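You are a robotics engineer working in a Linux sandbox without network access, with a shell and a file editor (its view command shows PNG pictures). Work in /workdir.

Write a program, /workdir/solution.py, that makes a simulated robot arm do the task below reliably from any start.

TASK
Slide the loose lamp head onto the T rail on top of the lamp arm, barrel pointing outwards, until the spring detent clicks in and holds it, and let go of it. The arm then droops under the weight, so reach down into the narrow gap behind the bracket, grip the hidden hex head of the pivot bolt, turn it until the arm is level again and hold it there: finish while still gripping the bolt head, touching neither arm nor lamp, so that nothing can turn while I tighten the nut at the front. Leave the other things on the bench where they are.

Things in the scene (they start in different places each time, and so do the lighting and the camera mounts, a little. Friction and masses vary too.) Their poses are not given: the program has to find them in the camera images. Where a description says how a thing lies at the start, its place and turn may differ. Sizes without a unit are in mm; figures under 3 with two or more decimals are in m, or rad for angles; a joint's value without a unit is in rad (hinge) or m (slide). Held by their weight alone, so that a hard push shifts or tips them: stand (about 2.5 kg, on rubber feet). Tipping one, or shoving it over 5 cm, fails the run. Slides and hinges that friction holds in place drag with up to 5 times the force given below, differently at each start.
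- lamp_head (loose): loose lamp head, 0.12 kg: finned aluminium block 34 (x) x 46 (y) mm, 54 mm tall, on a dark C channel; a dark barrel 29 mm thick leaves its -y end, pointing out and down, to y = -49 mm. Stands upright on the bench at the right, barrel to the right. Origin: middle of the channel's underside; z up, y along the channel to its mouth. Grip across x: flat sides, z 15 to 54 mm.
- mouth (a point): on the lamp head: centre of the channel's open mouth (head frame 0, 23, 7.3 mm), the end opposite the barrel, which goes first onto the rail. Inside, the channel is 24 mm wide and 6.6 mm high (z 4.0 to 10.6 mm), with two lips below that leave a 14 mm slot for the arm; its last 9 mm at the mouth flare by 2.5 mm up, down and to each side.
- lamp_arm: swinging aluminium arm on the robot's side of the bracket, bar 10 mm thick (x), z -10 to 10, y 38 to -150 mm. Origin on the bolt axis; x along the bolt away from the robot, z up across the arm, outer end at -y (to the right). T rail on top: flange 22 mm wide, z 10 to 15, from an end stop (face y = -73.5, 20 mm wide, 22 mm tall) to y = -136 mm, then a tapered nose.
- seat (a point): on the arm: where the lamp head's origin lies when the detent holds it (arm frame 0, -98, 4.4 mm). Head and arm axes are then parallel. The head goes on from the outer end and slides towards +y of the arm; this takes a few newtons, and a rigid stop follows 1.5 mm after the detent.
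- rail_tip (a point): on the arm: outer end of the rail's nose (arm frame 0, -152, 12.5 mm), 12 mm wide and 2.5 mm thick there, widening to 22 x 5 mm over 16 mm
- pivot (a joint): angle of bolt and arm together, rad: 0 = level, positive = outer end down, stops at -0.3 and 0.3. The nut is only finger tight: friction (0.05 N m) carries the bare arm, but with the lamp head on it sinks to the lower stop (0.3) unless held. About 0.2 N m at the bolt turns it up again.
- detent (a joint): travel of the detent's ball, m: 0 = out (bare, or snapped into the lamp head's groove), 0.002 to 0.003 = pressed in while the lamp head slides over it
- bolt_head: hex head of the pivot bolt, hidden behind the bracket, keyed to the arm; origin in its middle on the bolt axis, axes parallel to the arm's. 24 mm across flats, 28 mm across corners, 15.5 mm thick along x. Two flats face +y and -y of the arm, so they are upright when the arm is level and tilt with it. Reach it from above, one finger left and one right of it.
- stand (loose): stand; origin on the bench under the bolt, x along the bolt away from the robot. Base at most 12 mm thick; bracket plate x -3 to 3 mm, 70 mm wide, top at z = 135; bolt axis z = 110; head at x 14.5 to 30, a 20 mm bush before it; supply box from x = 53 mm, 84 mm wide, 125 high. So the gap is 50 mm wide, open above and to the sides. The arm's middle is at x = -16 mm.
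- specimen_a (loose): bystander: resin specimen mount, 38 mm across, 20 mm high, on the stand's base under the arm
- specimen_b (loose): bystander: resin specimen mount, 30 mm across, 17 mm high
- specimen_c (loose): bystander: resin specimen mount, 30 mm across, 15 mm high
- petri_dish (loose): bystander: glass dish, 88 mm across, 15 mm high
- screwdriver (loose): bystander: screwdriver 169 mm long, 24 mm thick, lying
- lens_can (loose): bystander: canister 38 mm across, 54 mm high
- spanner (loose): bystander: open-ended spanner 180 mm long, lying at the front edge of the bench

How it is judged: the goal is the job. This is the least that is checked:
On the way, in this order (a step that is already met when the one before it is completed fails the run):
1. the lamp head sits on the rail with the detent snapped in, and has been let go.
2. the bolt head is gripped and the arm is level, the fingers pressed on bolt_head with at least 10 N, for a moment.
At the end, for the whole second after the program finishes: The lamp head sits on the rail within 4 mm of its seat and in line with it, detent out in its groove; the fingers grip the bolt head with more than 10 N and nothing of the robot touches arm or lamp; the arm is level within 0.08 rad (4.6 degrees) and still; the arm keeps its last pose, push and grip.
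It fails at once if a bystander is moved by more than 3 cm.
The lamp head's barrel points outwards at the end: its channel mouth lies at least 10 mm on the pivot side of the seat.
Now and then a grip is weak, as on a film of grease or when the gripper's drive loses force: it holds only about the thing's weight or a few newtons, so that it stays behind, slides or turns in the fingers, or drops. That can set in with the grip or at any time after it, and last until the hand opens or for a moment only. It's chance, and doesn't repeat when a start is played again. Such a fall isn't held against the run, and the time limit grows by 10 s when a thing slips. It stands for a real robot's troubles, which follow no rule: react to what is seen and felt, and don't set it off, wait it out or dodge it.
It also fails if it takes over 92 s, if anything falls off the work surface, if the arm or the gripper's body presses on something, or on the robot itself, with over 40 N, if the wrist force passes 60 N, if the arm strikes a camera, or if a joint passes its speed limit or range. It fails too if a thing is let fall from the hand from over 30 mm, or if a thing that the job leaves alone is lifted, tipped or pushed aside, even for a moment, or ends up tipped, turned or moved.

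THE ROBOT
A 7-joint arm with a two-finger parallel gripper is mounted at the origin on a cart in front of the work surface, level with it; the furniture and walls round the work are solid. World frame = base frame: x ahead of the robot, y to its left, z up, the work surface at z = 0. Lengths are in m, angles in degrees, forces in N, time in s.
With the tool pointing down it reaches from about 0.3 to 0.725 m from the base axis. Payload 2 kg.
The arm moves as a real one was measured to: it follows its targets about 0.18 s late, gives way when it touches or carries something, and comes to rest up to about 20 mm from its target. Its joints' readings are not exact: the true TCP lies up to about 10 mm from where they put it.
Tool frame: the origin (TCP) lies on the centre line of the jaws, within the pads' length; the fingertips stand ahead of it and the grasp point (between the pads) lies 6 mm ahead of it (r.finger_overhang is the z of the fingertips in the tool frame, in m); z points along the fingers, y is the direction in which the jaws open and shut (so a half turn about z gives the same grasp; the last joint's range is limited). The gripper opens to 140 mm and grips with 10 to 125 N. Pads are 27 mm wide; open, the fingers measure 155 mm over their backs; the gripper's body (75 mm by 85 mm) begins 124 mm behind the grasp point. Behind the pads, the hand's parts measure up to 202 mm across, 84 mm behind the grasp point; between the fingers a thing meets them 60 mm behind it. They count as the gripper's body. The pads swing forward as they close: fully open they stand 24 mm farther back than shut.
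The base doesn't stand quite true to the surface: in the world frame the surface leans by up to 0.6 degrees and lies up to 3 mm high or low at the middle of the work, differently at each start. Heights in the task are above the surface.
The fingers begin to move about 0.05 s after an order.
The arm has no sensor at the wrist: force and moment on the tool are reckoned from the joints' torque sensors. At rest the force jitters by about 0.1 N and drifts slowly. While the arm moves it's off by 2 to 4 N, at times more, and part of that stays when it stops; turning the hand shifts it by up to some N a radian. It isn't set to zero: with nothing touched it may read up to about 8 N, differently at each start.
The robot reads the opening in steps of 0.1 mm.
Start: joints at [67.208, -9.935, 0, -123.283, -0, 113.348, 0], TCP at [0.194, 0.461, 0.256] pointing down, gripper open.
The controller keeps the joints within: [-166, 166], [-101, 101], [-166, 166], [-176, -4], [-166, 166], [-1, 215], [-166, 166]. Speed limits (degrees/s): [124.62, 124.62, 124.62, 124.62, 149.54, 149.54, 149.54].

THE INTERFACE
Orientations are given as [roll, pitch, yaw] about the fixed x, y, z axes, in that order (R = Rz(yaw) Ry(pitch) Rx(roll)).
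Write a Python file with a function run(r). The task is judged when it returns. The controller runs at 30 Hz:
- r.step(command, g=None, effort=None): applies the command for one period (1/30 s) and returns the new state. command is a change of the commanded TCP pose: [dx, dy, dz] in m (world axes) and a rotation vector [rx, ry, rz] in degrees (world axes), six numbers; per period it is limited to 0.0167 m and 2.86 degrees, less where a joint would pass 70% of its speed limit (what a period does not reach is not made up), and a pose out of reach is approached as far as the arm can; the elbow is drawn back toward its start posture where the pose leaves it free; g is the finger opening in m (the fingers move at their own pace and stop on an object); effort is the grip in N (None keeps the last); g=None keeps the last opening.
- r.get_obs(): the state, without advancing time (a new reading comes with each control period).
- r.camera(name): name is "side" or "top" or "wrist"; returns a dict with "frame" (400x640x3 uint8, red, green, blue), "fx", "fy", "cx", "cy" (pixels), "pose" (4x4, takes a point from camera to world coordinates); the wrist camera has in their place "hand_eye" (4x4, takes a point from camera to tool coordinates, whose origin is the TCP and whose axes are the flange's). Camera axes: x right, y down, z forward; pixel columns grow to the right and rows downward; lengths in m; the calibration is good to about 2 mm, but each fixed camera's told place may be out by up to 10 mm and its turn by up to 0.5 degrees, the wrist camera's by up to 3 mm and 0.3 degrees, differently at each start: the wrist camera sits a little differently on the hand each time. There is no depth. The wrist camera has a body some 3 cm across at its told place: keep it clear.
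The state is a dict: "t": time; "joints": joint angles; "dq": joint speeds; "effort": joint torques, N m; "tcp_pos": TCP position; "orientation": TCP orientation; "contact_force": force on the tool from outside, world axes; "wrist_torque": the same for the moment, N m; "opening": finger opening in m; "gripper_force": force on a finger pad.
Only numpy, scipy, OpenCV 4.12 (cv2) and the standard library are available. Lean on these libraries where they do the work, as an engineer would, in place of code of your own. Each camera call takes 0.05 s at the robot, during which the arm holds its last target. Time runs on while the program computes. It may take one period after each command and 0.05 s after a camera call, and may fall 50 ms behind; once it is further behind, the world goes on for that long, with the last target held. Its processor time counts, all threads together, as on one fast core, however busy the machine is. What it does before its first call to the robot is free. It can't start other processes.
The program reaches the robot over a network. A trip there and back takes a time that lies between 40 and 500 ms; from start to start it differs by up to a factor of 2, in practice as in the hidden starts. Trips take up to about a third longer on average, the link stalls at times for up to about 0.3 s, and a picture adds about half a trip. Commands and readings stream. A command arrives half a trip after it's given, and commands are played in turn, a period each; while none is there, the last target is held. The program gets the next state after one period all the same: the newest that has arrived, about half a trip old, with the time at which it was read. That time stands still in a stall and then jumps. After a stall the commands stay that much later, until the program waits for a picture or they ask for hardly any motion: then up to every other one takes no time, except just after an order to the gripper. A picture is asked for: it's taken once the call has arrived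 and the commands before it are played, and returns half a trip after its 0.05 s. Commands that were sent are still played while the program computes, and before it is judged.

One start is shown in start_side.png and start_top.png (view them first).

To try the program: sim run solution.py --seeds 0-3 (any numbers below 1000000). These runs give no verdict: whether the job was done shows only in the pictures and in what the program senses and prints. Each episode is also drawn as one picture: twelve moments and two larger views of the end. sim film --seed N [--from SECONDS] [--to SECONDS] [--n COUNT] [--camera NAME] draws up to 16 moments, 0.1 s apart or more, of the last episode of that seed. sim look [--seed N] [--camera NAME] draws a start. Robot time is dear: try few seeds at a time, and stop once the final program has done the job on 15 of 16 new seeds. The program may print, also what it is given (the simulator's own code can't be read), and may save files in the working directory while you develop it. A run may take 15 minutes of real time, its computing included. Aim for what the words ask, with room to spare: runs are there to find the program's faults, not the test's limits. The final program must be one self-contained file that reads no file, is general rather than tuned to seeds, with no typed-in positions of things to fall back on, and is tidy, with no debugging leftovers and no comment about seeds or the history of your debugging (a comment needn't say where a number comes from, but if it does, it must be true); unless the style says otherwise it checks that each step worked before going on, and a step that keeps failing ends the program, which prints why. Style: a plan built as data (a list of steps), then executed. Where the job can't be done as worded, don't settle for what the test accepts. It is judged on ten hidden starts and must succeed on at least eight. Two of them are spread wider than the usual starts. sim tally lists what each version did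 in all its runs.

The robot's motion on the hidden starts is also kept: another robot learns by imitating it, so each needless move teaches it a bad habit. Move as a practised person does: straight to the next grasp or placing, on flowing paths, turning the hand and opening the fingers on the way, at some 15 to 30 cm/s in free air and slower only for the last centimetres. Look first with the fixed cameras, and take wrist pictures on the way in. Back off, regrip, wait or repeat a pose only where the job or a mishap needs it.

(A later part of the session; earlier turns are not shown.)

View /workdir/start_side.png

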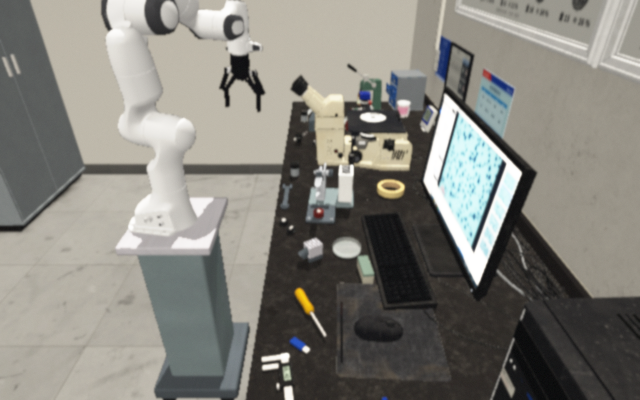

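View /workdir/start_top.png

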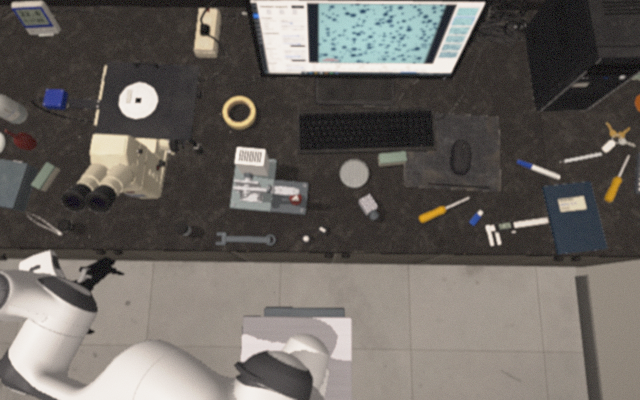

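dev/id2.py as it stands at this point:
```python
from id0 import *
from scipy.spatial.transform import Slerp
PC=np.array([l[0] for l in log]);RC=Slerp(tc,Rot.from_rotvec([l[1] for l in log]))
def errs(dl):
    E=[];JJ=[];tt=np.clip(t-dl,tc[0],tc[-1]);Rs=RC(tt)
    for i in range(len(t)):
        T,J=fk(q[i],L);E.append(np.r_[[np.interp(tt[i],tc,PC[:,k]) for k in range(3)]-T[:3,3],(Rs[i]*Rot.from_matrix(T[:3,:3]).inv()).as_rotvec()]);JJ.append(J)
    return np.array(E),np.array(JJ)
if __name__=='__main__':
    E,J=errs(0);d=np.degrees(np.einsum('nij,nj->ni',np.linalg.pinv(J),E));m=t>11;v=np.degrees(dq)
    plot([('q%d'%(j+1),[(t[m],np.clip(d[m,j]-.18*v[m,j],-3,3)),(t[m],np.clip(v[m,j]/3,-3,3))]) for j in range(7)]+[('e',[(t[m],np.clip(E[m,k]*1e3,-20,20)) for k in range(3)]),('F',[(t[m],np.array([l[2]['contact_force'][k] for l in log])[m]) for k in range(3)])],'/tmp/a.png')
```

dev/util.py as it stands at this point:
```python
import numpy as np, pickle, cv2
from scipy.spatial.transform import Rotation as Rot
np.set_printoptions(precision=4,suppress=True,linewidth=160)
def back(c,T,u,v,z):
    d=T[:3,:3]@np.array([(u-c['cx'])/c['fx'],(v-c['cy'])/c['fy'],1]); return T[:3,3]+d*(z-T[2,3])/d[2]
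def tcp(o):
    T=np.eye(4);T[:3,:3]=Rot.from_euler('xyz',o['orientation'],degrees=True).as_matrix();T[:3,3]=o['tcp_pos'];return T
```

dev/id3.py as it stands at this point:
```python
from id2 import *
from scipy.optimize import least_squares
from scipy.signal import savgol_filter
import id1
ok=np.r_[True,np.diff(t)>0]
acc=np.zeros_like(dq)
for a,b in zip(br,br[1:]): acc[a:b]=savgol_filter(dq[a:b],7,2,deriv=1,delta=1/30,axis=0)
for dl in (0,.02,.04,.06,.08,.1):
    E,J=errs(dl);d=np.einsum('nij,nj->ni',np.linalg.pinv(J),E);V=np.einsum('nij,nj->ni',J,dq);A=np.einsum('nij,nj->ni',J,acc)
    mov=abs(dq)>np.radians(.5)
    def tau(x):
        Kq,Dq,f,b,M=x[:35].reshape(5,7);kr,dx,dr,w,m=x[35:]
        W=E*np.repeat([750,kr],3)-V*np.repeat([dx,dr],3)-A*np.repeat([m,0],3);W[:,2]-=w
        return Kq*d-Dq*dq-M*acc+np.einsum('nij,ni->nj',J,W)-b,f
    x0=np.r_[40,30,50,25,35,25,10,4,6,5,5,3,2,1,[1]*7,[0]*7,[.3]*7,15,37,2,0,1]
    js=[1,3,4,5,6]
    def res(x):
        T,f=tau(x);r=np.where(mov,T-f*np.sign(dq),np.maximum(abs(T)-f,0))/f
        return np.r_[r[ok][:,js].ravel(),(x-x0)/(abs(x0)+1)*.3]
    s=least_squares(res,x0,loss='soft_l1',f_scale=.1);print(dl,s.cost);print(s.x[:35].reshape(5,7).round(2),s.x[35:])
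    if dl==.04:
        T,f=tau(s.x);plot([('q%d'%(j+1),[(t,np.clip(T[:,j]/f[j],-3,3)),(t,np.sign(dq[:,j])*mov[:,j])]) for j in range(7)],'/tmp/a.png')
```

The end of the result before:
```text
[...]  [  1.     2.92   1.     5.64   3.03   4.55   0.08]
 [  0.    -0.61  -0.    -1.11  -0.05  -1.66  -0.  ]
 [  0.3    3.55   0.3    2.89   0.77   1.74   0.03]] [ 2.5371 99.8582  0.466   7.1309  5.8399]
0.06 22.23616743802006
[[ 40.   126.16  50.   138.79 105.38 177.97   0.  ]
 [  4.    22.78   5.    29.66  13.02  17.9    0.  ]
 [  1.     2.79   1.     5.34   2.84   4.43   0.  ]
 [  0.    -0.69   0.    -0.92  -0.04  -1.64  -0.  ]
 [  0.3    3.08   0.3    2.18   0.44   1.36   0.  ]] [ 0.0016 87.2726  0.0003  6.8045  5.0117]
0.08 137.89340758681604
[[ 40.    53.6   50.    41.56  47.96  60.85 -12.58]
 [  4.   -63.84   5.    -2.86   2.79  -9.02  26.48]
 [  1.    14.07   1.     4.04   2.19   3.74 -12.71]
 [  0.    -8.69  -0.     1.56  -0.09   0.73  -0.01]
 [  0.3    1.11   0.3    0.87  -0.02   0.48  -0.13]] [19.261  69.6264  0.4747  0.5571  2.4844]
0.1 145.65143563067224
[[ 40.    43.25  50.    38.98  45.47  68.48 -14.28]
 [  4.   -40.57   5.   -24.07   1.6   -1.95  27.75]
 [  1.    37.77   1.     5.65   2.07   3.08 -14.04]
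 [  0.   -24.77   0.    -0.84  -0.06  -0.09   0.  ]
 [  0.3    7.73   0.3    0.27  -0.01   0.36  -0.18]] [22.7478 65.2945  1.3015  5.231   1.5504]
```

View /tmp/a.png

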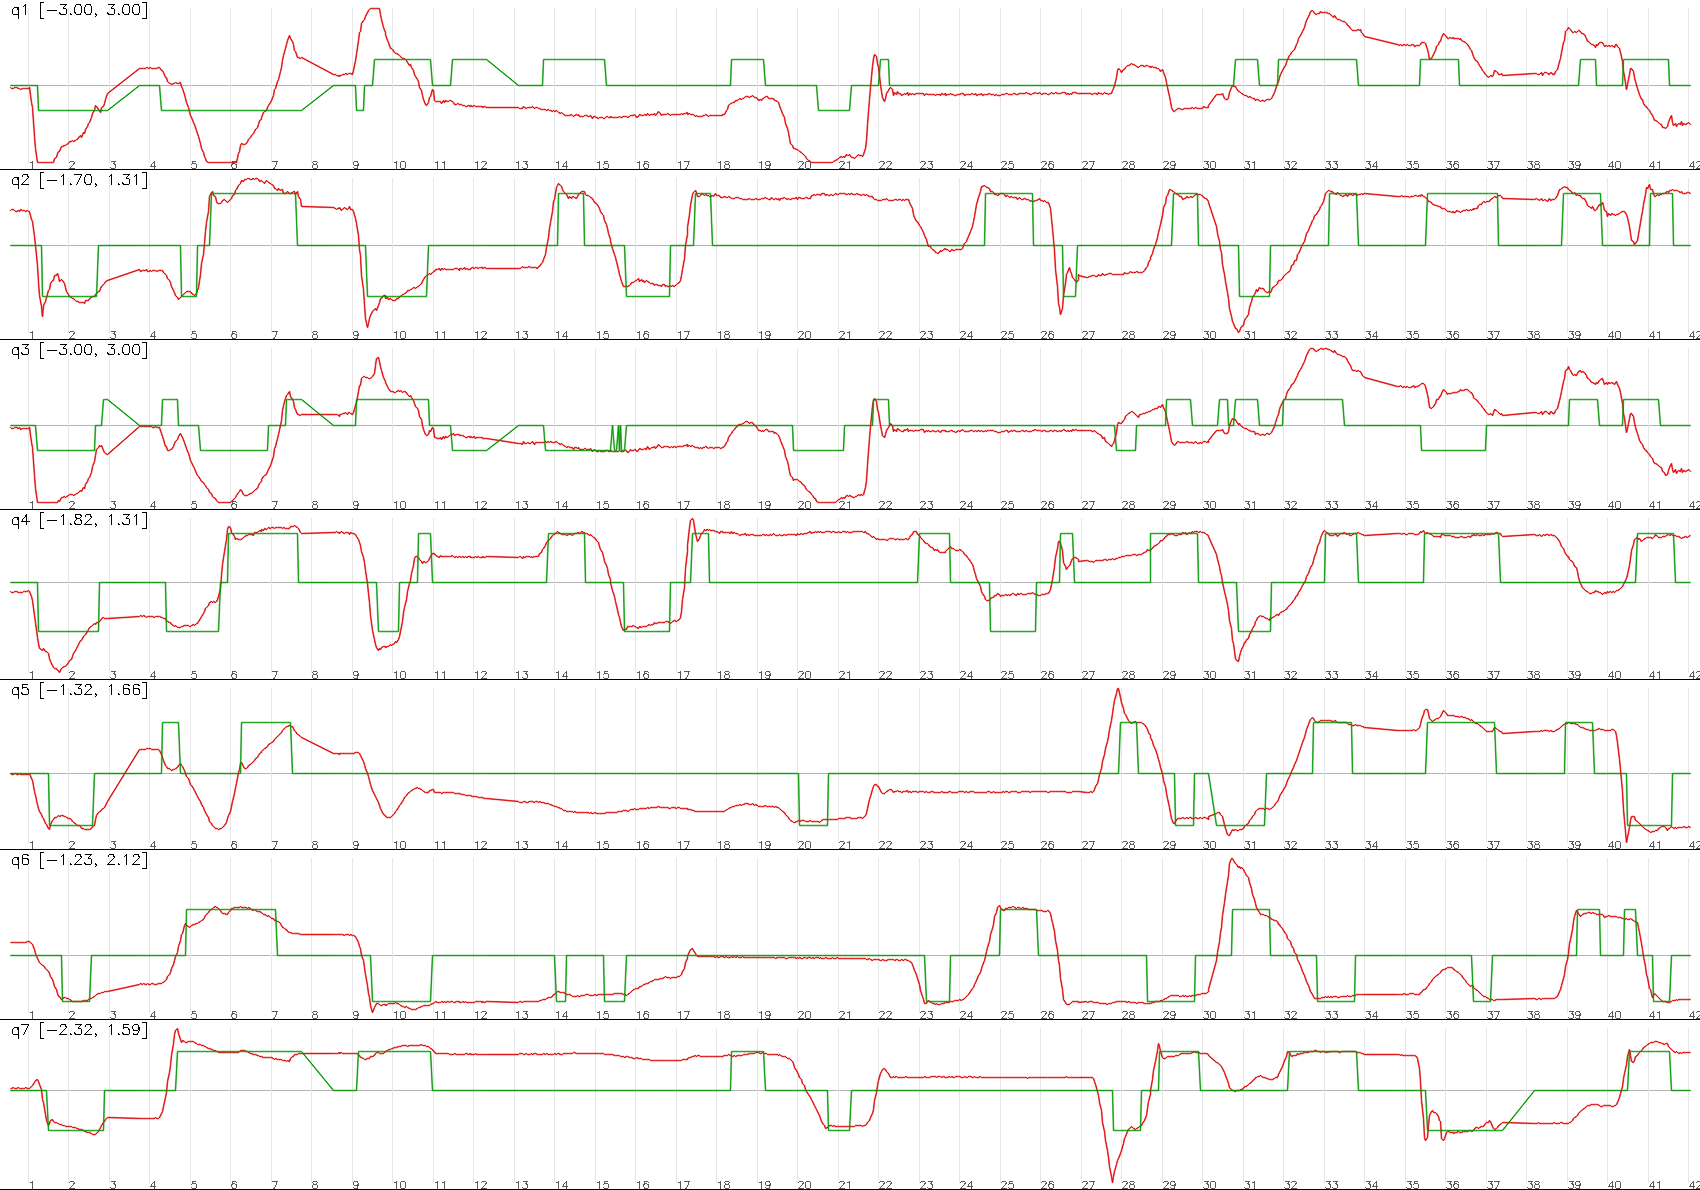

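```bash
cd /workdir/dev; cat > id3.py <<'E'
from id2 import *
from scipy.optimize import least_squares
from scipy.signal import savgol_filter
ok=np.r_[True,np.diff(t)>0]
acc=np.zeros_like(dq)
for a,b in zip(br,br[1:]): acc[a:b]=savgol_filter(dq[a:b],7,2,deriv=1,delta=1/30,axis=0)
Z=np.array([fk(x,L)[0][:3,2] for x in q])
for dl in (0,.03,.06,.09):
    E,J=errs(dl);d=np.einsum('nij,nj->ni',np.linalg.pinv(J),E)
    mov=abs(dq)>np.radians(.5)
    def tau(x):
        Kq,Dq,f,b,M=x[:35].reshape(5,7);kx,kr,dx,dr,w,m,l=x[35:]
        Jf=J.copy();Jf[:,:3]+=np.cross(J[:,3:].transpose(0,2,1),-l*Z[:,None]).transpose(0,2,1)
        F=lambda v:np.einsum('nij,nj->ni',Jf,v)
        W=F(d)*np.repeat([kx,kr],3)-F(dq)*np.repeat([dx,dr],3)-F(acc)*np.repeat([m,0],3);W[:,2]-=w
        return Kq*d-Dq*dq-M*acc+np.einsum('nij,ni->nj',Jf,W)-b,f
    x0=np.r_[40,30,50,25,35,25,10,4,6,5,5,3,2,1,[1]*7,[0]*7,[.3]*7,750,15,37,2,0,1,.32]
    js=[1,3,4,5,6];w=np.full(42,.3);w[:7]=100
    def res(x):
        T,f=tau(x);r=np.where(mov,T-f*np.sign(dq),np.maximum(abs(T)-f,0))
        return np.r_[r[ok][:,js].ravel(),(x-x0)/(abs(x0)+1)*w]
    s=least_squares(res,x0,loss='soft_l1',f_scale=.1);print(dl,s.cost);print(s.x[:35].reshape(5,7).round(2),s.x[35:])
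    if dl==.03:
        T,f=tau(s.x);plot([('q%d'%(j+1),[(t,np.clip(T[:,j]/f[j],-3,3)),(t,np.sign(dq[:,j])*mov[:,j])]) for j in range(7)],'/tmp/a.png')
E
python3 id3.py
```

View /tmp/a.png

```text
0 17.608016693845418
[[40.   29.97 50.   24.97 34.98 24.99 10.  ]
 [ 4.    8.16  5.    6.58  6.43  3.65  2.09]
 [ 1.    0.78  1.    0.84  0.75  0.57  0.29]
 [ 0.   -0.35 -0.   -0.07 -0.03 -0.24 -0.  ]
 [ 0.3   1.03  0.3   0.83  0.46  0.29  0.21]] [124.1235   2.4966  11.9697   0.5088   1.0181   0.8946   0.164 ]
0.03 14.730246388419257
[[40.   29.98 50.   24.98 34.99 24.99 10.  ]
 [ 4.    7.52  5.    6.15  5.43  3.01  1.78]
 [ 1.    0.82  1.    0.86  0.76  0.57  0.32]
 [-0.   -0.37 -0.   -0.04 -0.02 -0.24 -0.  ]
 [ 0.3   0.93  0.3   0.65  0.32  0.21  0.16]] [161.2241   4.6572  14.819    0.8576   1.2135   1.2      0.1755]
0.06 12.369618696690539
[[40.   29.98 50.   24.98 34.99 24.99 10.  ]
 [ 4.    6.85  5.    5.64  4.39  2.34  1.47]
 [ 1.    0.87  1.    0.89  0.78  0.58  0.36]
 [-0.   -0.4  -0.   -0.02 -0.01 -0.23 -0.  ]
 [ 0.3   0.82  0.3   0.46  0.19  0.15  0.1 ]] [203.6183   6.8187  16.7132   1.0706   1.4528   1.5046   0.1878]
0.09 10.656472564327466
[[40.   29.99 50.   24.98 34.99 24.99 10.  ]
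 [ 4.    6.09  5.    5.05  3.35  1.72  1.15]
 [ 1.    0.91  1.    0.91  0.79  0.57  0.38]
 [ 0.   -0.4   0.   -0.03 -0.01 -0.24 -0.  ]
 [ 0.3   0.7   0.3   0.27  0.08  0.08  0.04]] [240.9667   8.1965  16.2684   1.0543   1.7026   1.5133   0.1948]
```

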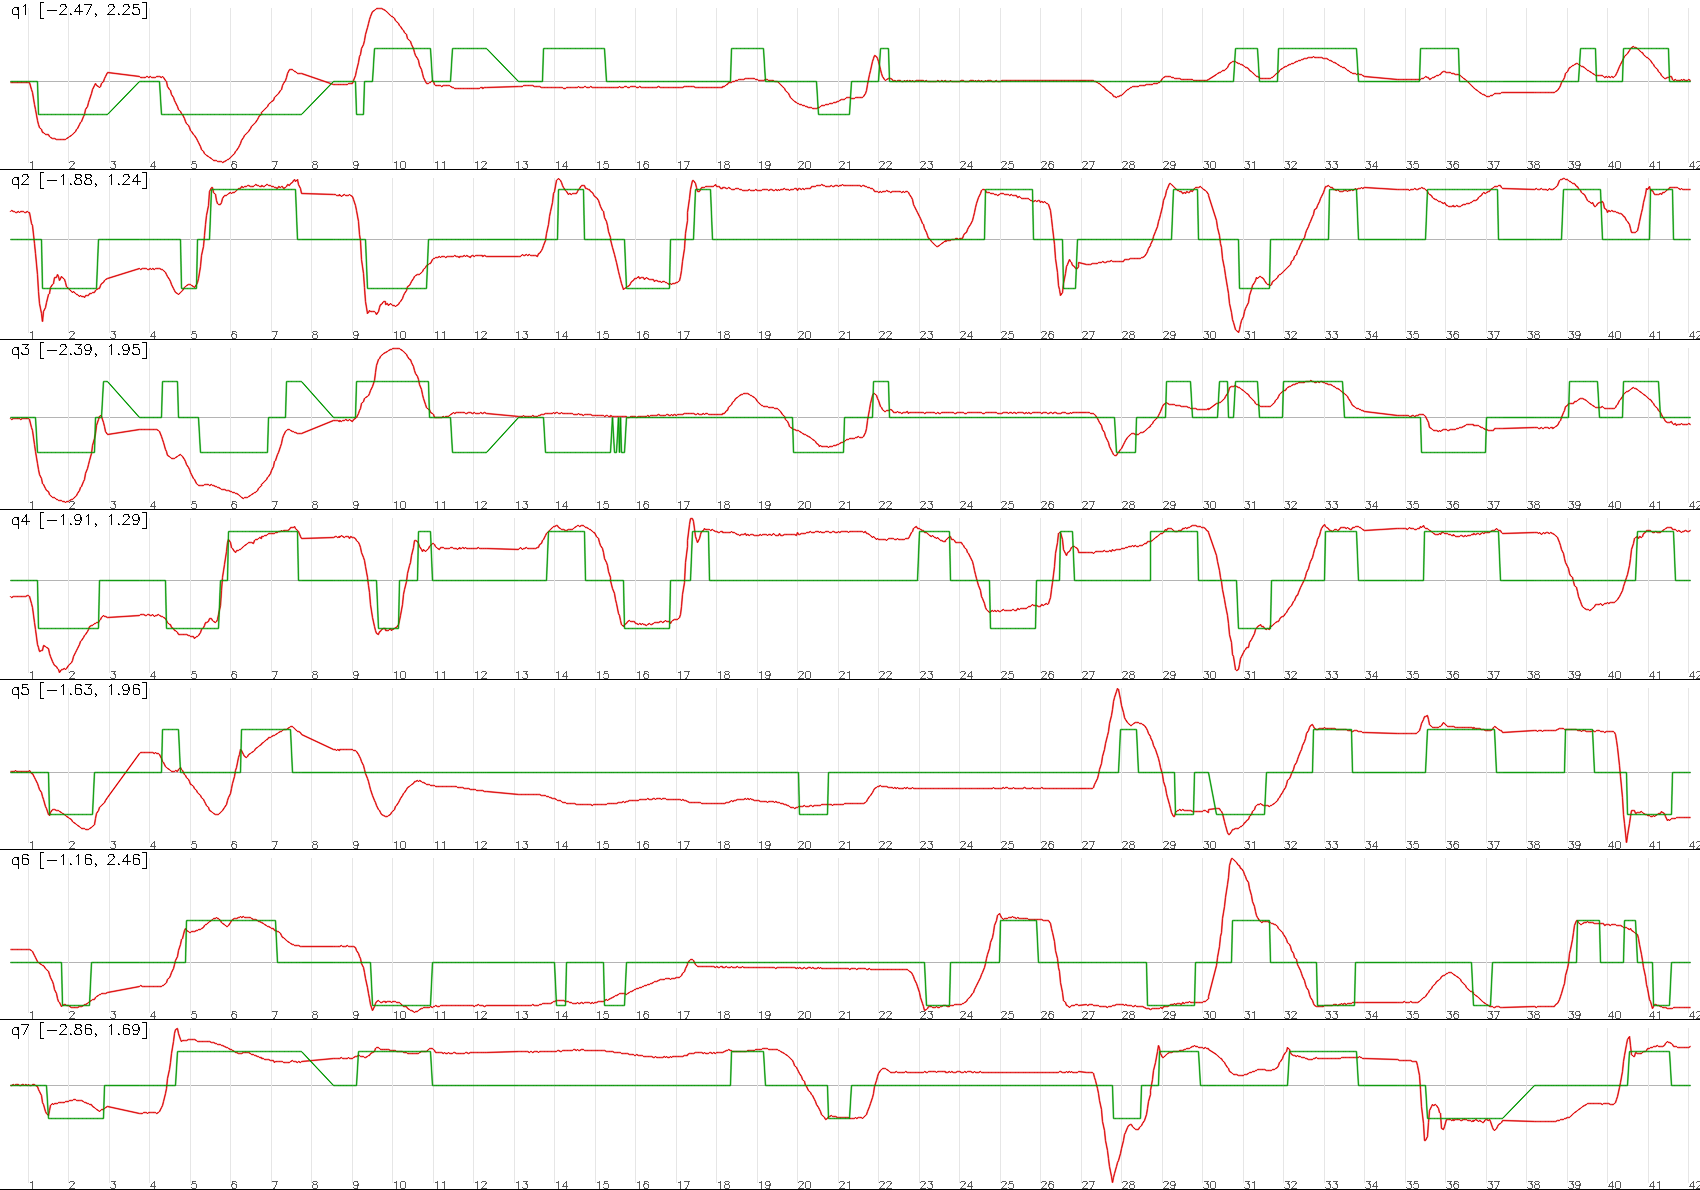

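```bash
cd /workdir/dev; cat > id4.py <<'E'
from id2 import *
from scipy.optimize import least_squares
from scipy.signal import savgol_filter
from scipy.ndimage import uniform_filter1d
ok=np.r_[True,np.diff(t)>0];print('stalls',t[~ok])
acc=np.zeros_like(dq)
for a,b in zip(br,br[1:]): acc[a:b]=savgol_filter(dq[a:b],7,2,deriv=1,delta=1/30,axis=0)
Z=np.array([fk(x,L)[0][:3,2] for x in q])
dls=np.arange(0,.4,.02);ES=[errs(dl) for dl in dls];J=ES[0][1];Ji=np.linalg.pinv(J);DS=np.array([np.einsum('nij,nj->ni',Ji,e[0]) for e in ES])
mov=abs(dq)>np.radians(.5)
def tau(x,d):
    Kq,Dq,f,b,M=x[:35].reshape(5,7);kx,kr,dx,dr,w,m,l=x[35:]
    Jf=J.copy();Jf[:,:3]+=np.cross(J[:,3:].transpose(0,2,1),-l*Z[:,None]).transpose(0,2,1)
    F=lambda v:np.einsum('nij,nj->ni',Jf,v)
    W=F(d)*np.repeat([kx,kr],3)-F(dq)*np.repeat([dx,dr],3)-F(acc)*np.repeat([m,0],3);W[:,2]-=w
    return Kq*d-Dq*dq-M*acc+np.einsum('nij,ni->nj',Jf,W)-b,f
x0=np.r_[40,30,50,25,35,25,10,4,6,5,5,3,2,1,[1]*7,[0]*7,[.3]*7,400,15,37,2,0,1,.32]
js=[1,3,4,5,6];w=np.full(42,.1);w[:7]=100
def R(x,d):
    T,f=tau(x,d);return np.where(mov,T-f*np.sign(dq),np.maximum(abs(T)-f,0))[:,js]*ok[:,None]
sel=np.full(len(t),6);x=x0
for it in range(5):
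    d=DS[sel,np.arange(len(t))]
    s=least_squares(lambda x:np.r_[R(x,d).ravel(),(x-x0)/(abs(x0)+1)*w],x,loss='soft_l1',f_scale=.1);x=s.x;print(s.cost,x[35:])
    sel=np.array([uniform_filter1d(abs(R(x,D)).sum(1),60) for D in DS]).argmin(0)
print(x[:35].reshape(5,7).round(2))
T,f=tau(x,d);plot([('q%d'%(j+1),[(t,np.clip(T[:,j]/f[j],-3,3)),(t,np.sign(dq[:,j])*mov[:,j])]) for j in js]+[('dl',[(t,dls[sel])])],'/tmp/a.png')
E
python3 id4.py
```

View /tmp/a.png

```text
stalls [26.9167 26.9167 26.9167 26.9167 26.9167 30.15   30.15   30.15   30.15  ]
9.688555735653285 [258.1866   8.1751  12.2563   0.8155   1.8658   1.1381   0.1945]
5.619465642125183 [283.5545  10.5211  14.5827   1.0506   1.8903   1.7265   0.2108]
5.614502391943985 [288.1108  10.7367  15.0075   1.0725   1.8964   1.6425   0.2115]
5.61405984765978 [288.105   10.7391  15.0066   1.0728   1.896    1.6427   0.2115]
5.614059847659678 [288.105   10.7391  15.0066   1.0728   1.896    1.6427   0.2115]
[[40.   29.99 50.   24.99 34.99 25.   10.  ]
 [ 4.    5.34  5.    4.22  2.33  0.91  0.82]
 [ 1.    1.    1.    0.94  0.79  0.58  0.42]
 [ 0.   -0.46  0.    0.03  0.02 -0.23  0.  ]
 [ 0.3   0.59  0.3   0.05 -0.03  0.03 -0.02]]
```

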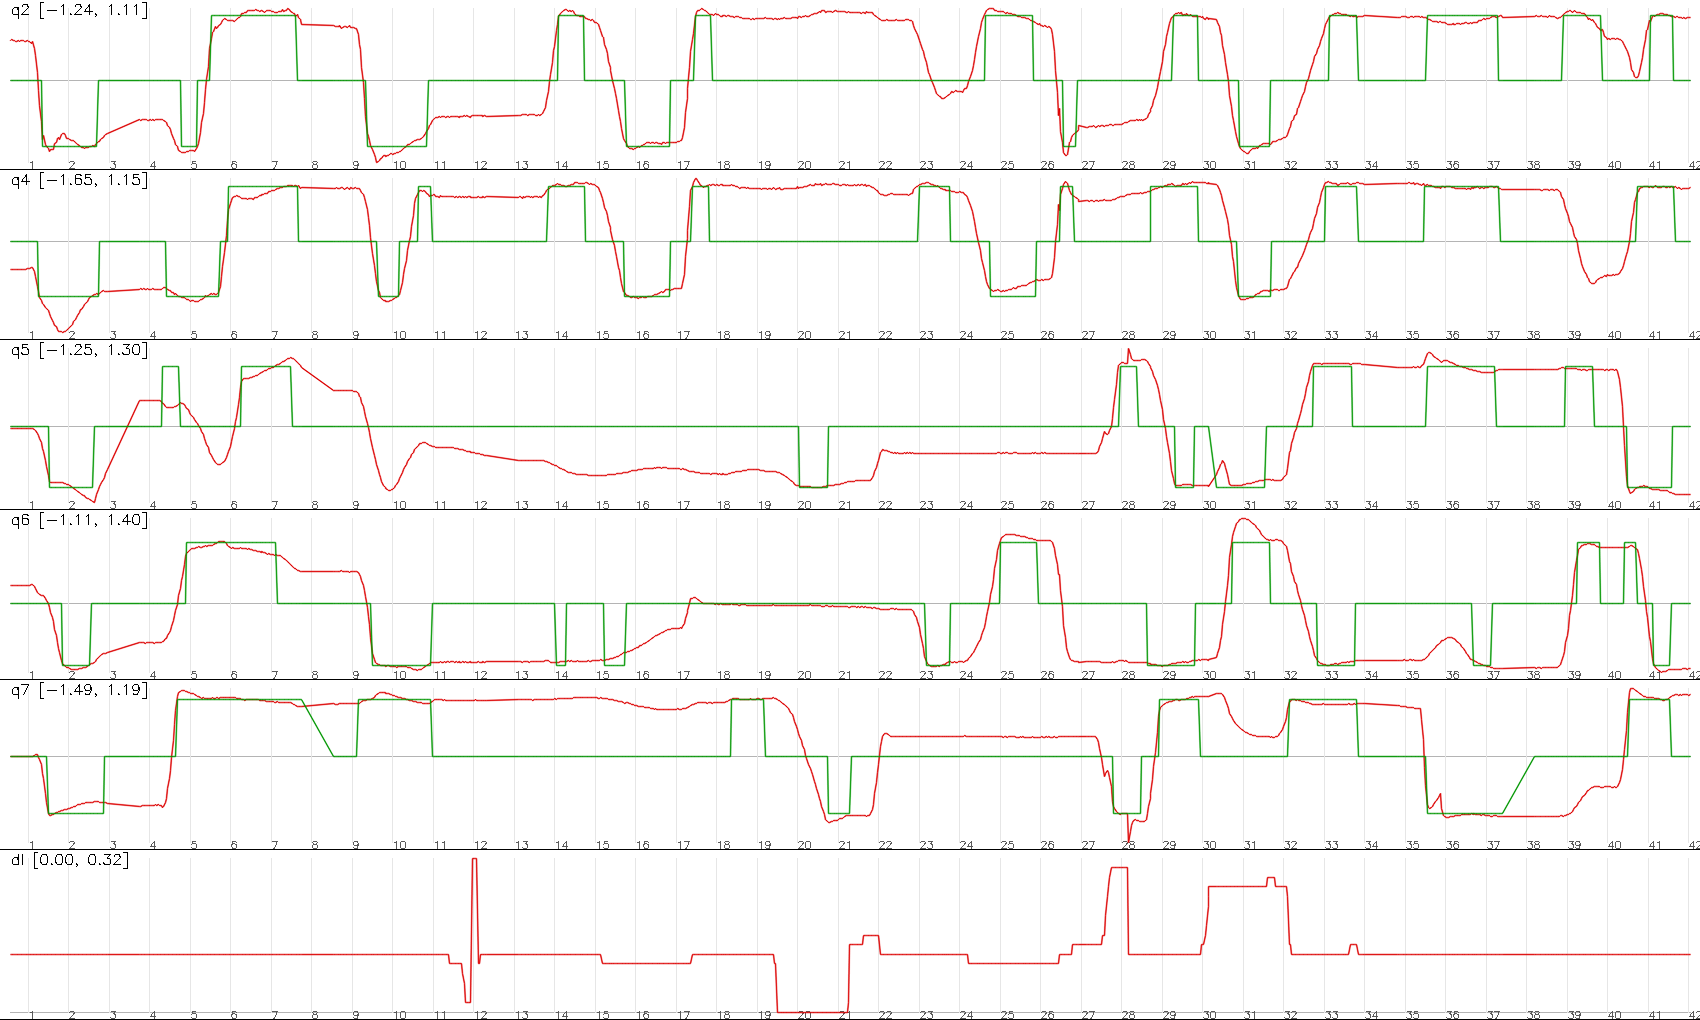

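```bash
cd /workdir/dev; cat > ba1.py <<'E'
from util import *
from scipy.optimize import least_squares
log,pics=pickle.load(open('data/probe1.pkl','rb'))
# t1: mouth/+x , t2: barrel/+x, t3: barrel/-x, t4: mouth/-x  (sign of x settled by the fit)
V={9:((280,200),(0,0),dict(t1=(121,322),t2=(566,346),t3=(539,653),t4=(105,634),b1=(133,226),b2=(514,245),c1=(137,193),c2=(500,215),g1=(107,363),g2=(98,465))),
10:((260,175),(840,0),dict(t1=(1022,378),t2=(1397,518),t3=(1240,693),t4=(987,603),b1=(1040,143),b2=(1366,283),c1=(1045,66),c2=(1366,205),g1=(972,302),p1=(1016,215))),
11:((255,130),(0,770),dict(t1=(610,1175),t2=(519,1490),t3=(208,1455),b1=(584,945),b4=(279,903),c1=(584,872),c4=(286,830),g1=(497,1025),g2=(381,1010),p1=(556,987),p2=(315,953),p3=(311,1078),p4=(563,1110))),
12:((270,135),(840,770),dict(t1=(1584,1186),t2=(1216,1390),t3=(1060,1123),t4=(1437,912),g1=(1527,1070),g2=(1478,980)))}
names=sorted({k for v in V.values() for k in v[2]})
c=pics[0]
def uv(i,n): o,s,d=V[i];return np.array(o)+(np.array(d[n])-s+.5)/7-.5
T0={i:tcp(pics[i]['obs'])@c['hand_eye'] for i in V}
def se3(p):
    T=np.eye(4);T[:3,:3]=Rot.from_rotvec(p[3:]).as_matrix();T[:3,3]=p[:3];return T
def res(x):
    P=dict(zip(names,x[30:].reshape(-1,3)));S=se3(x[24:30]);r=[]
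    for j,i in enumerate(V):
        T=np.linalg.inv(T0[i]@se3(x[6*j:6*j+6]))@S
        for n in V[i][2]:
            p=T[:3,:3]@P[n]+T[:3,3];r+=list((p[:2]/p[2]*c['fx']+[c['cx'],c['cy']]-uv(i,n))/.4)
        r+=list(x[6*j:6*j+6]/[.004,.004,.004,.01,.01,.01])
    for n,p in dict(t1=(17,23,54),t2=(17,-23,54),t3=(-17,-23,54),t4=(-17,23,54)).items(): r+=list((P[n]-np.array(p)/1e3)/.0003)
    r+=[(P[n][1]-.0235)/.0003 for n in('p2','p3','p4','b4','c4')]
    return r
x=np.r_[np.zeros(24),.5,-.37,0,0,0,2.1,np.tile([0,0,.03],len(names))]
s=least_squares(res,x,x_scale=.01);print(s.cost,len(s.fun)-len(x));print(s.x[:30].reshape(-1,6))
for n,p in zip(names,s.x[30:].reshape(-1,3)):print(n,(p*1e3).round(1))
E
python3 ba1.py
```

```text
354.60047890191686 41
[[ 0.0052  0.007   0.0032  0.0177  0.001  -0.0006]
 [ 0.001  -0.005  -0.0118 -0.002  -0.0094  0.0442]
 [-0.0038  0.0004 -0.0073  0.0055 -0.0045 -0.0296]
 [-0.0025  0.0015  0.0097  0.0139  0.0006 -0.0171]
 [ 0.5125 -0.4082  0.0005 -0.1114  0.0705  2.065 ]]
b1 [20.9 24.  11.2]
b2 [ 21.4 -22.6  15.9]
b4 [-14.6  23.5   8.4]
c1 [23.  24.1 -4. ]
c2 [ 23.2 -23.2   0.8]
c4 [-13.1  23.5  -7.2]
g1 [ 7.9 26.3 30.6]
g2 [-4.5 25.9 30.6]
p1 [16.1 25.3 21.5]
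p2 [-11.   23.5  17.6]
p3 [-12.7  23.5  40.4]
p4 [14.3 23.5 42.1]
t1 [17.1 24.  53.4]
t2 [ 17.  -23.1  54.6]
t3 [-17.6 -22.5  53.4]
t4 [-16.5  21.6  54.6]
```

```bash
cd /workdir/dev; cat > dist.py <<'E'
from util import *
from scipy.ndimage import map_coordinates
log,pics=pickle.load(open('data/probe1.pkl','rb'));_,p2,top=pickle.load(open('data/probe2.pkl','rb'))
def line(f,a,b,w=8):
    g=cv2.GaussianBlur(f.mean(2),(0,0),1);a=np.array(a,float);b=np.array(b,float);d=(b-a)/np.linalg.norm(b-a);n=np.array([-d[1],d[0]]);s=np.linspace(0,1,120);k=np.arange(-w,w,.1)
    P=a+s[:,None,None]*(b-a)+k[None,:,None]*n;v=map_coordinates(g,[P[...,1],P[...,0]],order=3);o=k[abs(np.diff(v)).argmax(1)]
    r=o-np.polyval(np.polyfit(s,o,1),s);print(np.median(r.reshape(12,10),1).round(2))
line(pics[8]['frame'],(238,3),(50,395));line(pics[1]['frame'],(285,2),(555,205));line(p2[2]['frame'],(190,3),(194,230));line(pics[12]['frame'],(519,3),(503,210))
line(top['frame'],(130,260),(560,260),6)
for i in (9,10,11,12,13):
    c=pics[i];print(c['obs']['tcp_pos'],c['obs']['orientation'],c['obs']['dq'].round(1))
print(back(c,tcp(pics[9]['obs'])@c['hand_eye'],328,270,.054),back(c,tcp(pics[12]['obs'])@c['hand_eye'],339,189,.054),back(c,tcp(pics[8]['obs'])@c['hand_eye'],322,243,.054))
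E
python3 dist.py
```

```text
[ 3.36 -1.52  3.25  3.82 -2.7  -5.93 -5.95 -3.83 -1.61  0.66  2.98  5.3 ]
[ 1.48  1.07 -2.4  -0.07  4.26 -2.46 -7.17  2.51  3.28 -0.04  0.8   2.22]
[-0.   -0.16  0.17 -0.03 -0.08  0.05  0.18  0.02  0.24  0.23 -0.15 -0.  ]
[ 0.01  0.16  0.04 -0.2   0.02  0.09  0.07 -0.07  0.03  0.17 -0.   -0.05]
[ 0.04  0.05 -0.04 -0.03 -0.02 -0.01  0.   -0.03 -0.02  0.04  0.04  0.01]
[ 0.4967 -0.3712  0.0956] [-178.9036    0.285   -58.1084] [-0.4 -0.   0.5  0.   0.   0.   0. ]
[ 0.4853 -0.351   0.0945] [-178.4457  -30.0305  -31.5893] [-0. -0.  0. -0.  0.  0. -0.]
[ 0.4841 -0.388   0.0996] [-179.0173  -31.0208   37.4997] [-0.  -0.1 -0.  -0.   0.   0.  -0. ]
[ 0.506  -0.3722  0.1158] [-179.1635    2.8897   88.1388] [ 0.6  0.  -0.4  0.   0.1  0.  -0. ]
[ 0.5099 -0.0188  0.1508] [-179.5994    4.0562   96.5603] [ 0.8  0.  -0.6 -0.   0.   0.  -0. ]
[ 0.5047 -0.4041  0.054 ] [ 0.5066 -0.4015  0.054 ] [ 0.5033 -0.4067  0.054 ]
```

```bash
cd /workdir/dev; cat > vis.py <<'E'
import cv2
import numpy as np
from scipy.ndimage import map_coordinates
from scipy.spatial import ConvexHull
from scipy.spatial.transform import Rotation

MM = 1e-3


# ---------------------------------------------------------------- geometry

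def rigid(shift=(0, 0, 0), turn=(0, 0, 0)):
    """4x4 pose from a translation and a rotation vector (rad)."""
    T = np.eye(4)
    T[:3, :3] = cv2.Rodrigues(np.array(turn, float))[0]
    T[:3, 3] = shift
    return T


def rotvec(R):
    return Rotation.from_matrix(R[:3, :3]).as_rotvec()


def apply(T, points):
    return points @ T[:3, :3].T + T[:3, 3]


def heading(T):
    return np.arctan2(T[1, 0], T[0, 0])


def wrap(angle):
    return (angle + np.pi) % (2 * np.pi) - np.pi


# ---------------------------------------------------------------- models of the parts

class Solid:
    """A convex piece of a part, given by its corners in mm.

    shade: rough brightness of its top and its sides, for drawing templates.
    edges: which of its edges show in pictures: "all", "outline" or "none".
    sign: +1 if it is brighter than what surrounds it, -1 if darker, 0 if that varies.
    """

    def __init__(self, corners, shade, edges="outline", sign=0):
        self.corners = np.array(corners, float) * MM
        self.shade, self.sign, self.creases = shade, sign, edges == "all"
        planes = ConvexHull(self.corners).equations
        self.planes = planes[np.unique(planes.round(6) + 0.0, axis=0, return_index=True)[1]]
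        self.on_face = abs(self.corners @ self.planes[:, :3].T + self.planes[:, 3]).T < 1e-6
        self.edges = []
        for i in range(len(self.planes) if edges != "none" else 0):
            for j in range(i):
                ends = self.corners[self.on_face[i] & self.on_face[j]]
                if len(ends) == 2 and np.linalg.norm(ends[0] - ends[1]) > 8 * MM:
                    self.edges.append((ends[0], ends[1], i, j))

    def hides(self, eye, points):
        """Which of the points have this solid between themselves and the eye."""
        outside = self.planes[:, :3] @ eye + self.planes[:, 3] - 0.3 * MM
        rate = (points - eye) @ self.planes[:, :3].T
        cross = -outside / np.where(rate == 0, 1e-12, rate)
        enter = np.where(rate < 0, cross, 0).max(1)
        leave = np.where(rate >= 0, cross, 1).min(1)
        return enter < leave


def box(x, y, z):
    return [(a, b, c) for a in x for b in y for c in z]


def prism(start, end, radius, sides=12):
    """Corners of a regular prism whose axis is square to y or to x."""
    start, end = np.array(start, float), np.array(end, float)
    axis = (end - start) / np.linalg.norm(end - start)
    u = np.cross(axis, (0, 0, 1))
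    u /= np.linalg.norm(u)
    angles = (np.arange(sides)[:, None] + 0.5) * 2 * np.pi / sides
    ring = radius * (np.cos(angles) * u + np.sin(angles) * np.cross(axis, u))
    return np.vstack([start + ring, end + ring])


G = dict(px0=-57.6,px1=106,py0=-64.5,py1=61.5,pz=12,pz0=4,ex1=42.5,ey0=-172,ez=11,bx0=53,bx1=103,by=42,vx0=61,vx1=95,vp=7.6,vw=1.5,vz=125.5,sy=-63.5,sz=32,ky=35,
         fw=1.3,fz=44,cx=17,cy0=-23,cy1=23,nx=12,nz0=20,nz1=38,ny=24,ay=-20,az=36,by1=-42,bz=26,br=14.5,lz=15)
def build(g):
    STAND = [
        Solid(box((g['px0'], g['px1']), (g['py0'], g['py1']), (g['pz0'], g['pz'])), (0.5, 0.3), sign=1),
        Solid(box((g['px0'], g['ex1']), (g['ey0'], g['py0']), (g['pz0'], g['ez'])), (0.3, 0.2), sign=1),
        Solid(box((g['bx0'], g['bx1']), (-g['by'], g['by']), (12, 125)), (1.0, 0.5), "all"),
        Solid(box((-3, 3), (-g['ky'], g['ky']), (12, 135)), (0.9, 0.4), "all"),
        Solid(prism((-36, 0, 110), (14.5, 0, 110), 13), (0.6, 0.6), "none"),
    ] + [Solid(box((g['vx0'], g['vx1']), (g['vp'] * k - g['vw'], g['vp'] * k + g['vw']), (125, g['vz'])), (0.2, 0.2), sign=-1)
         for k in range(-4, 5)]
    ARM = [
        Solid(box((-5, 5), (-150, 38), (-10, 10)), (0.9, 0.5), "all"),
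        Solid(box((-11, 11), (-136, -73.5), (10, 15)), (1.0, 0.6), sign=1),
        Solid(box((-11, 11), (-136,), (10, 15)) + box((-6, 6), (-152,), (11.25, 13.75)), (1.0, 0.9), sign=1),
        Solid(box((-10, 10), (-73.5, g['sy']), (10, g['sz'])), (0.3, 0.15)),
        Solid(prism((30.5, 0, 0), (46, 0, 0), 13.86, 6), (0.25, 0.2)),
    ]
    HEAD = [
        Solid(box((-17, 17), (-23, 23), (g['lz'], g['fz'])), (0.7, 0.55), sign=1),
        Solid(box((-g['cx'], g['cx']), (g['cy0'], g['cy1']), (0, g['lz'])), (0.15, 0.15), "none"),
        Solid(box((-g['nx'], g['nx']), (23, g['ny']), (g['nz0'], g['nz1'])), (0.0, 0.0), sign=-1),
        Solid(prism((0, g['ay'], g['az']), (0, g['by1'], g['bz']), g['br']), (0.25, 0.25)),
    ] + [Solid(box((x - g['fw'], x + g['fw']), (-23, 23), (g['fz'], 54)), (1.0, 0.55), "all", sign=1)
         for x in np.linspace(-17 + g['fw'], 17 - g['fw'], 6)]
    return STAND,ARM,HEAD
STAND,ARM,HEAD=build(G)
E
cat > ov.py <<'E'
from util import *
from vis import *
def draw(c,T,groups,s=5,pad=25):
    """T: camera pose; groups: [(solids, pose)]"""
    segs=[]
    for solids,P in groups:
        M=np.linalg.inv(T)@P;eye=np.linalg.inv(M)[:3,3]
        for so in solids:
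            fr=so.planes[:,:3]@eye+so.planes[:,3]>0
            for a,b,i,j in so.edges:
                if fr[i] or fr[j]:
                    p=apply(M,np.array([a,b]));segs.append(p[:,:2]/p[:,2:]*c['fx']+[c['cx'],c['cy']])
    segs=np.array(segs);lo=np.clip(segs.min((0,1))-pad,0,[600,360]).astype(int);hi=np.clip(segs.max((0,1))+pad,0,[640,400]).astype(int)
    im=cv2.resize(c['frame'][lo[1]:hi[1],lo[0]:hi[0],::-1],None,fx=s,fy=s,interpolation=cv2.INTER_CUBIC)
    for g in segs: cv2.polylines(im,[(((g-lo+.5)*s-.5)*16).astype(np.int32)],0,(0,0,255),1,cv2.LINE_AA,4)
    return im
def sheet(ims,fn,cols=2):
    h=max(i.shape[0] for i in ims);w=max(i.shape[1] for i in ims);ims=[cv2.copyMakeBorder(i,0,h-i.shape[0],0,w-i.shape[1],0) for i in ims]
    while len(ims)%cols: ims.append(ims[0]*0)
    im=np.vstack([np.hstack(ims[i:i+cols]) for i in range(0,len(ims),cols)]);k=min(1,1900/max(im.shape));cv2.imwrite(fn,cv2.resize(im,None,fx=k,fy=k,interpolation=cv2.INTER_AREA))
E
python3 - <<'E'
from ov import *
exec(open('ba1.py').read().split('names=')[0])
ims=[]
for i,(o,s,d) in V.items():
    c=pics[i];T=tcp(c['obs'])@c['hand_eye']
    P=dict(t1=(17,23,54),t2=(17,-23,54),t3=(-17,-23,54),t4=(-17,23,54))
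    from scipy.optimize import least_squares
    def res(x):
        M=np.linalg.inv(T)@rigid(x[:3],(0,0,x[3]));r=[]
        for n in P:
            if n in d:
                p=apply(M,np.array(P[n])/1e3);r+=list(p[:2]/p[2]*c['fx']+[c['cx'],c['cy']]-(np.array(o)+(np.array(d[n])-s+.5)/7-.5))
        return r
    f=least_squares(res,[.5,-.4,0,2.1]);print(f.x,f.fun)
    ims.append(draw(c,T,[(HEAD,rigid(f.x[:3],(0,0,f.x[3])))],7,15))
sheet(ims,'/tmp/a.png')
E
```

View /tmp/a.png

```text
[ 0.5018 -0.4013  0.0088  2.0673] [-0.1458  0.2127  0.1052  0.0669  0.093  -0.0299 -0.0501 -0.2571]
[ 0.5314 -0.4116 -0.0144  2.1586] [ 3.1616  5.1312 -1.1118  0.0545  4.2837 -2.8254 -6.3475 -2.8574]
[ 0.5031 -0.4022  0.0042  2.0548] [ 0.0604 -0.1672 -0.271   0.0719  0.199   0.1156]
[ 0.5075 -0.4021  0.009   2.0502] [ 0.0436  0.0811 -0.0829  0.1217  0.2263 -0.0906 -0.1861 -0.108 ]
```

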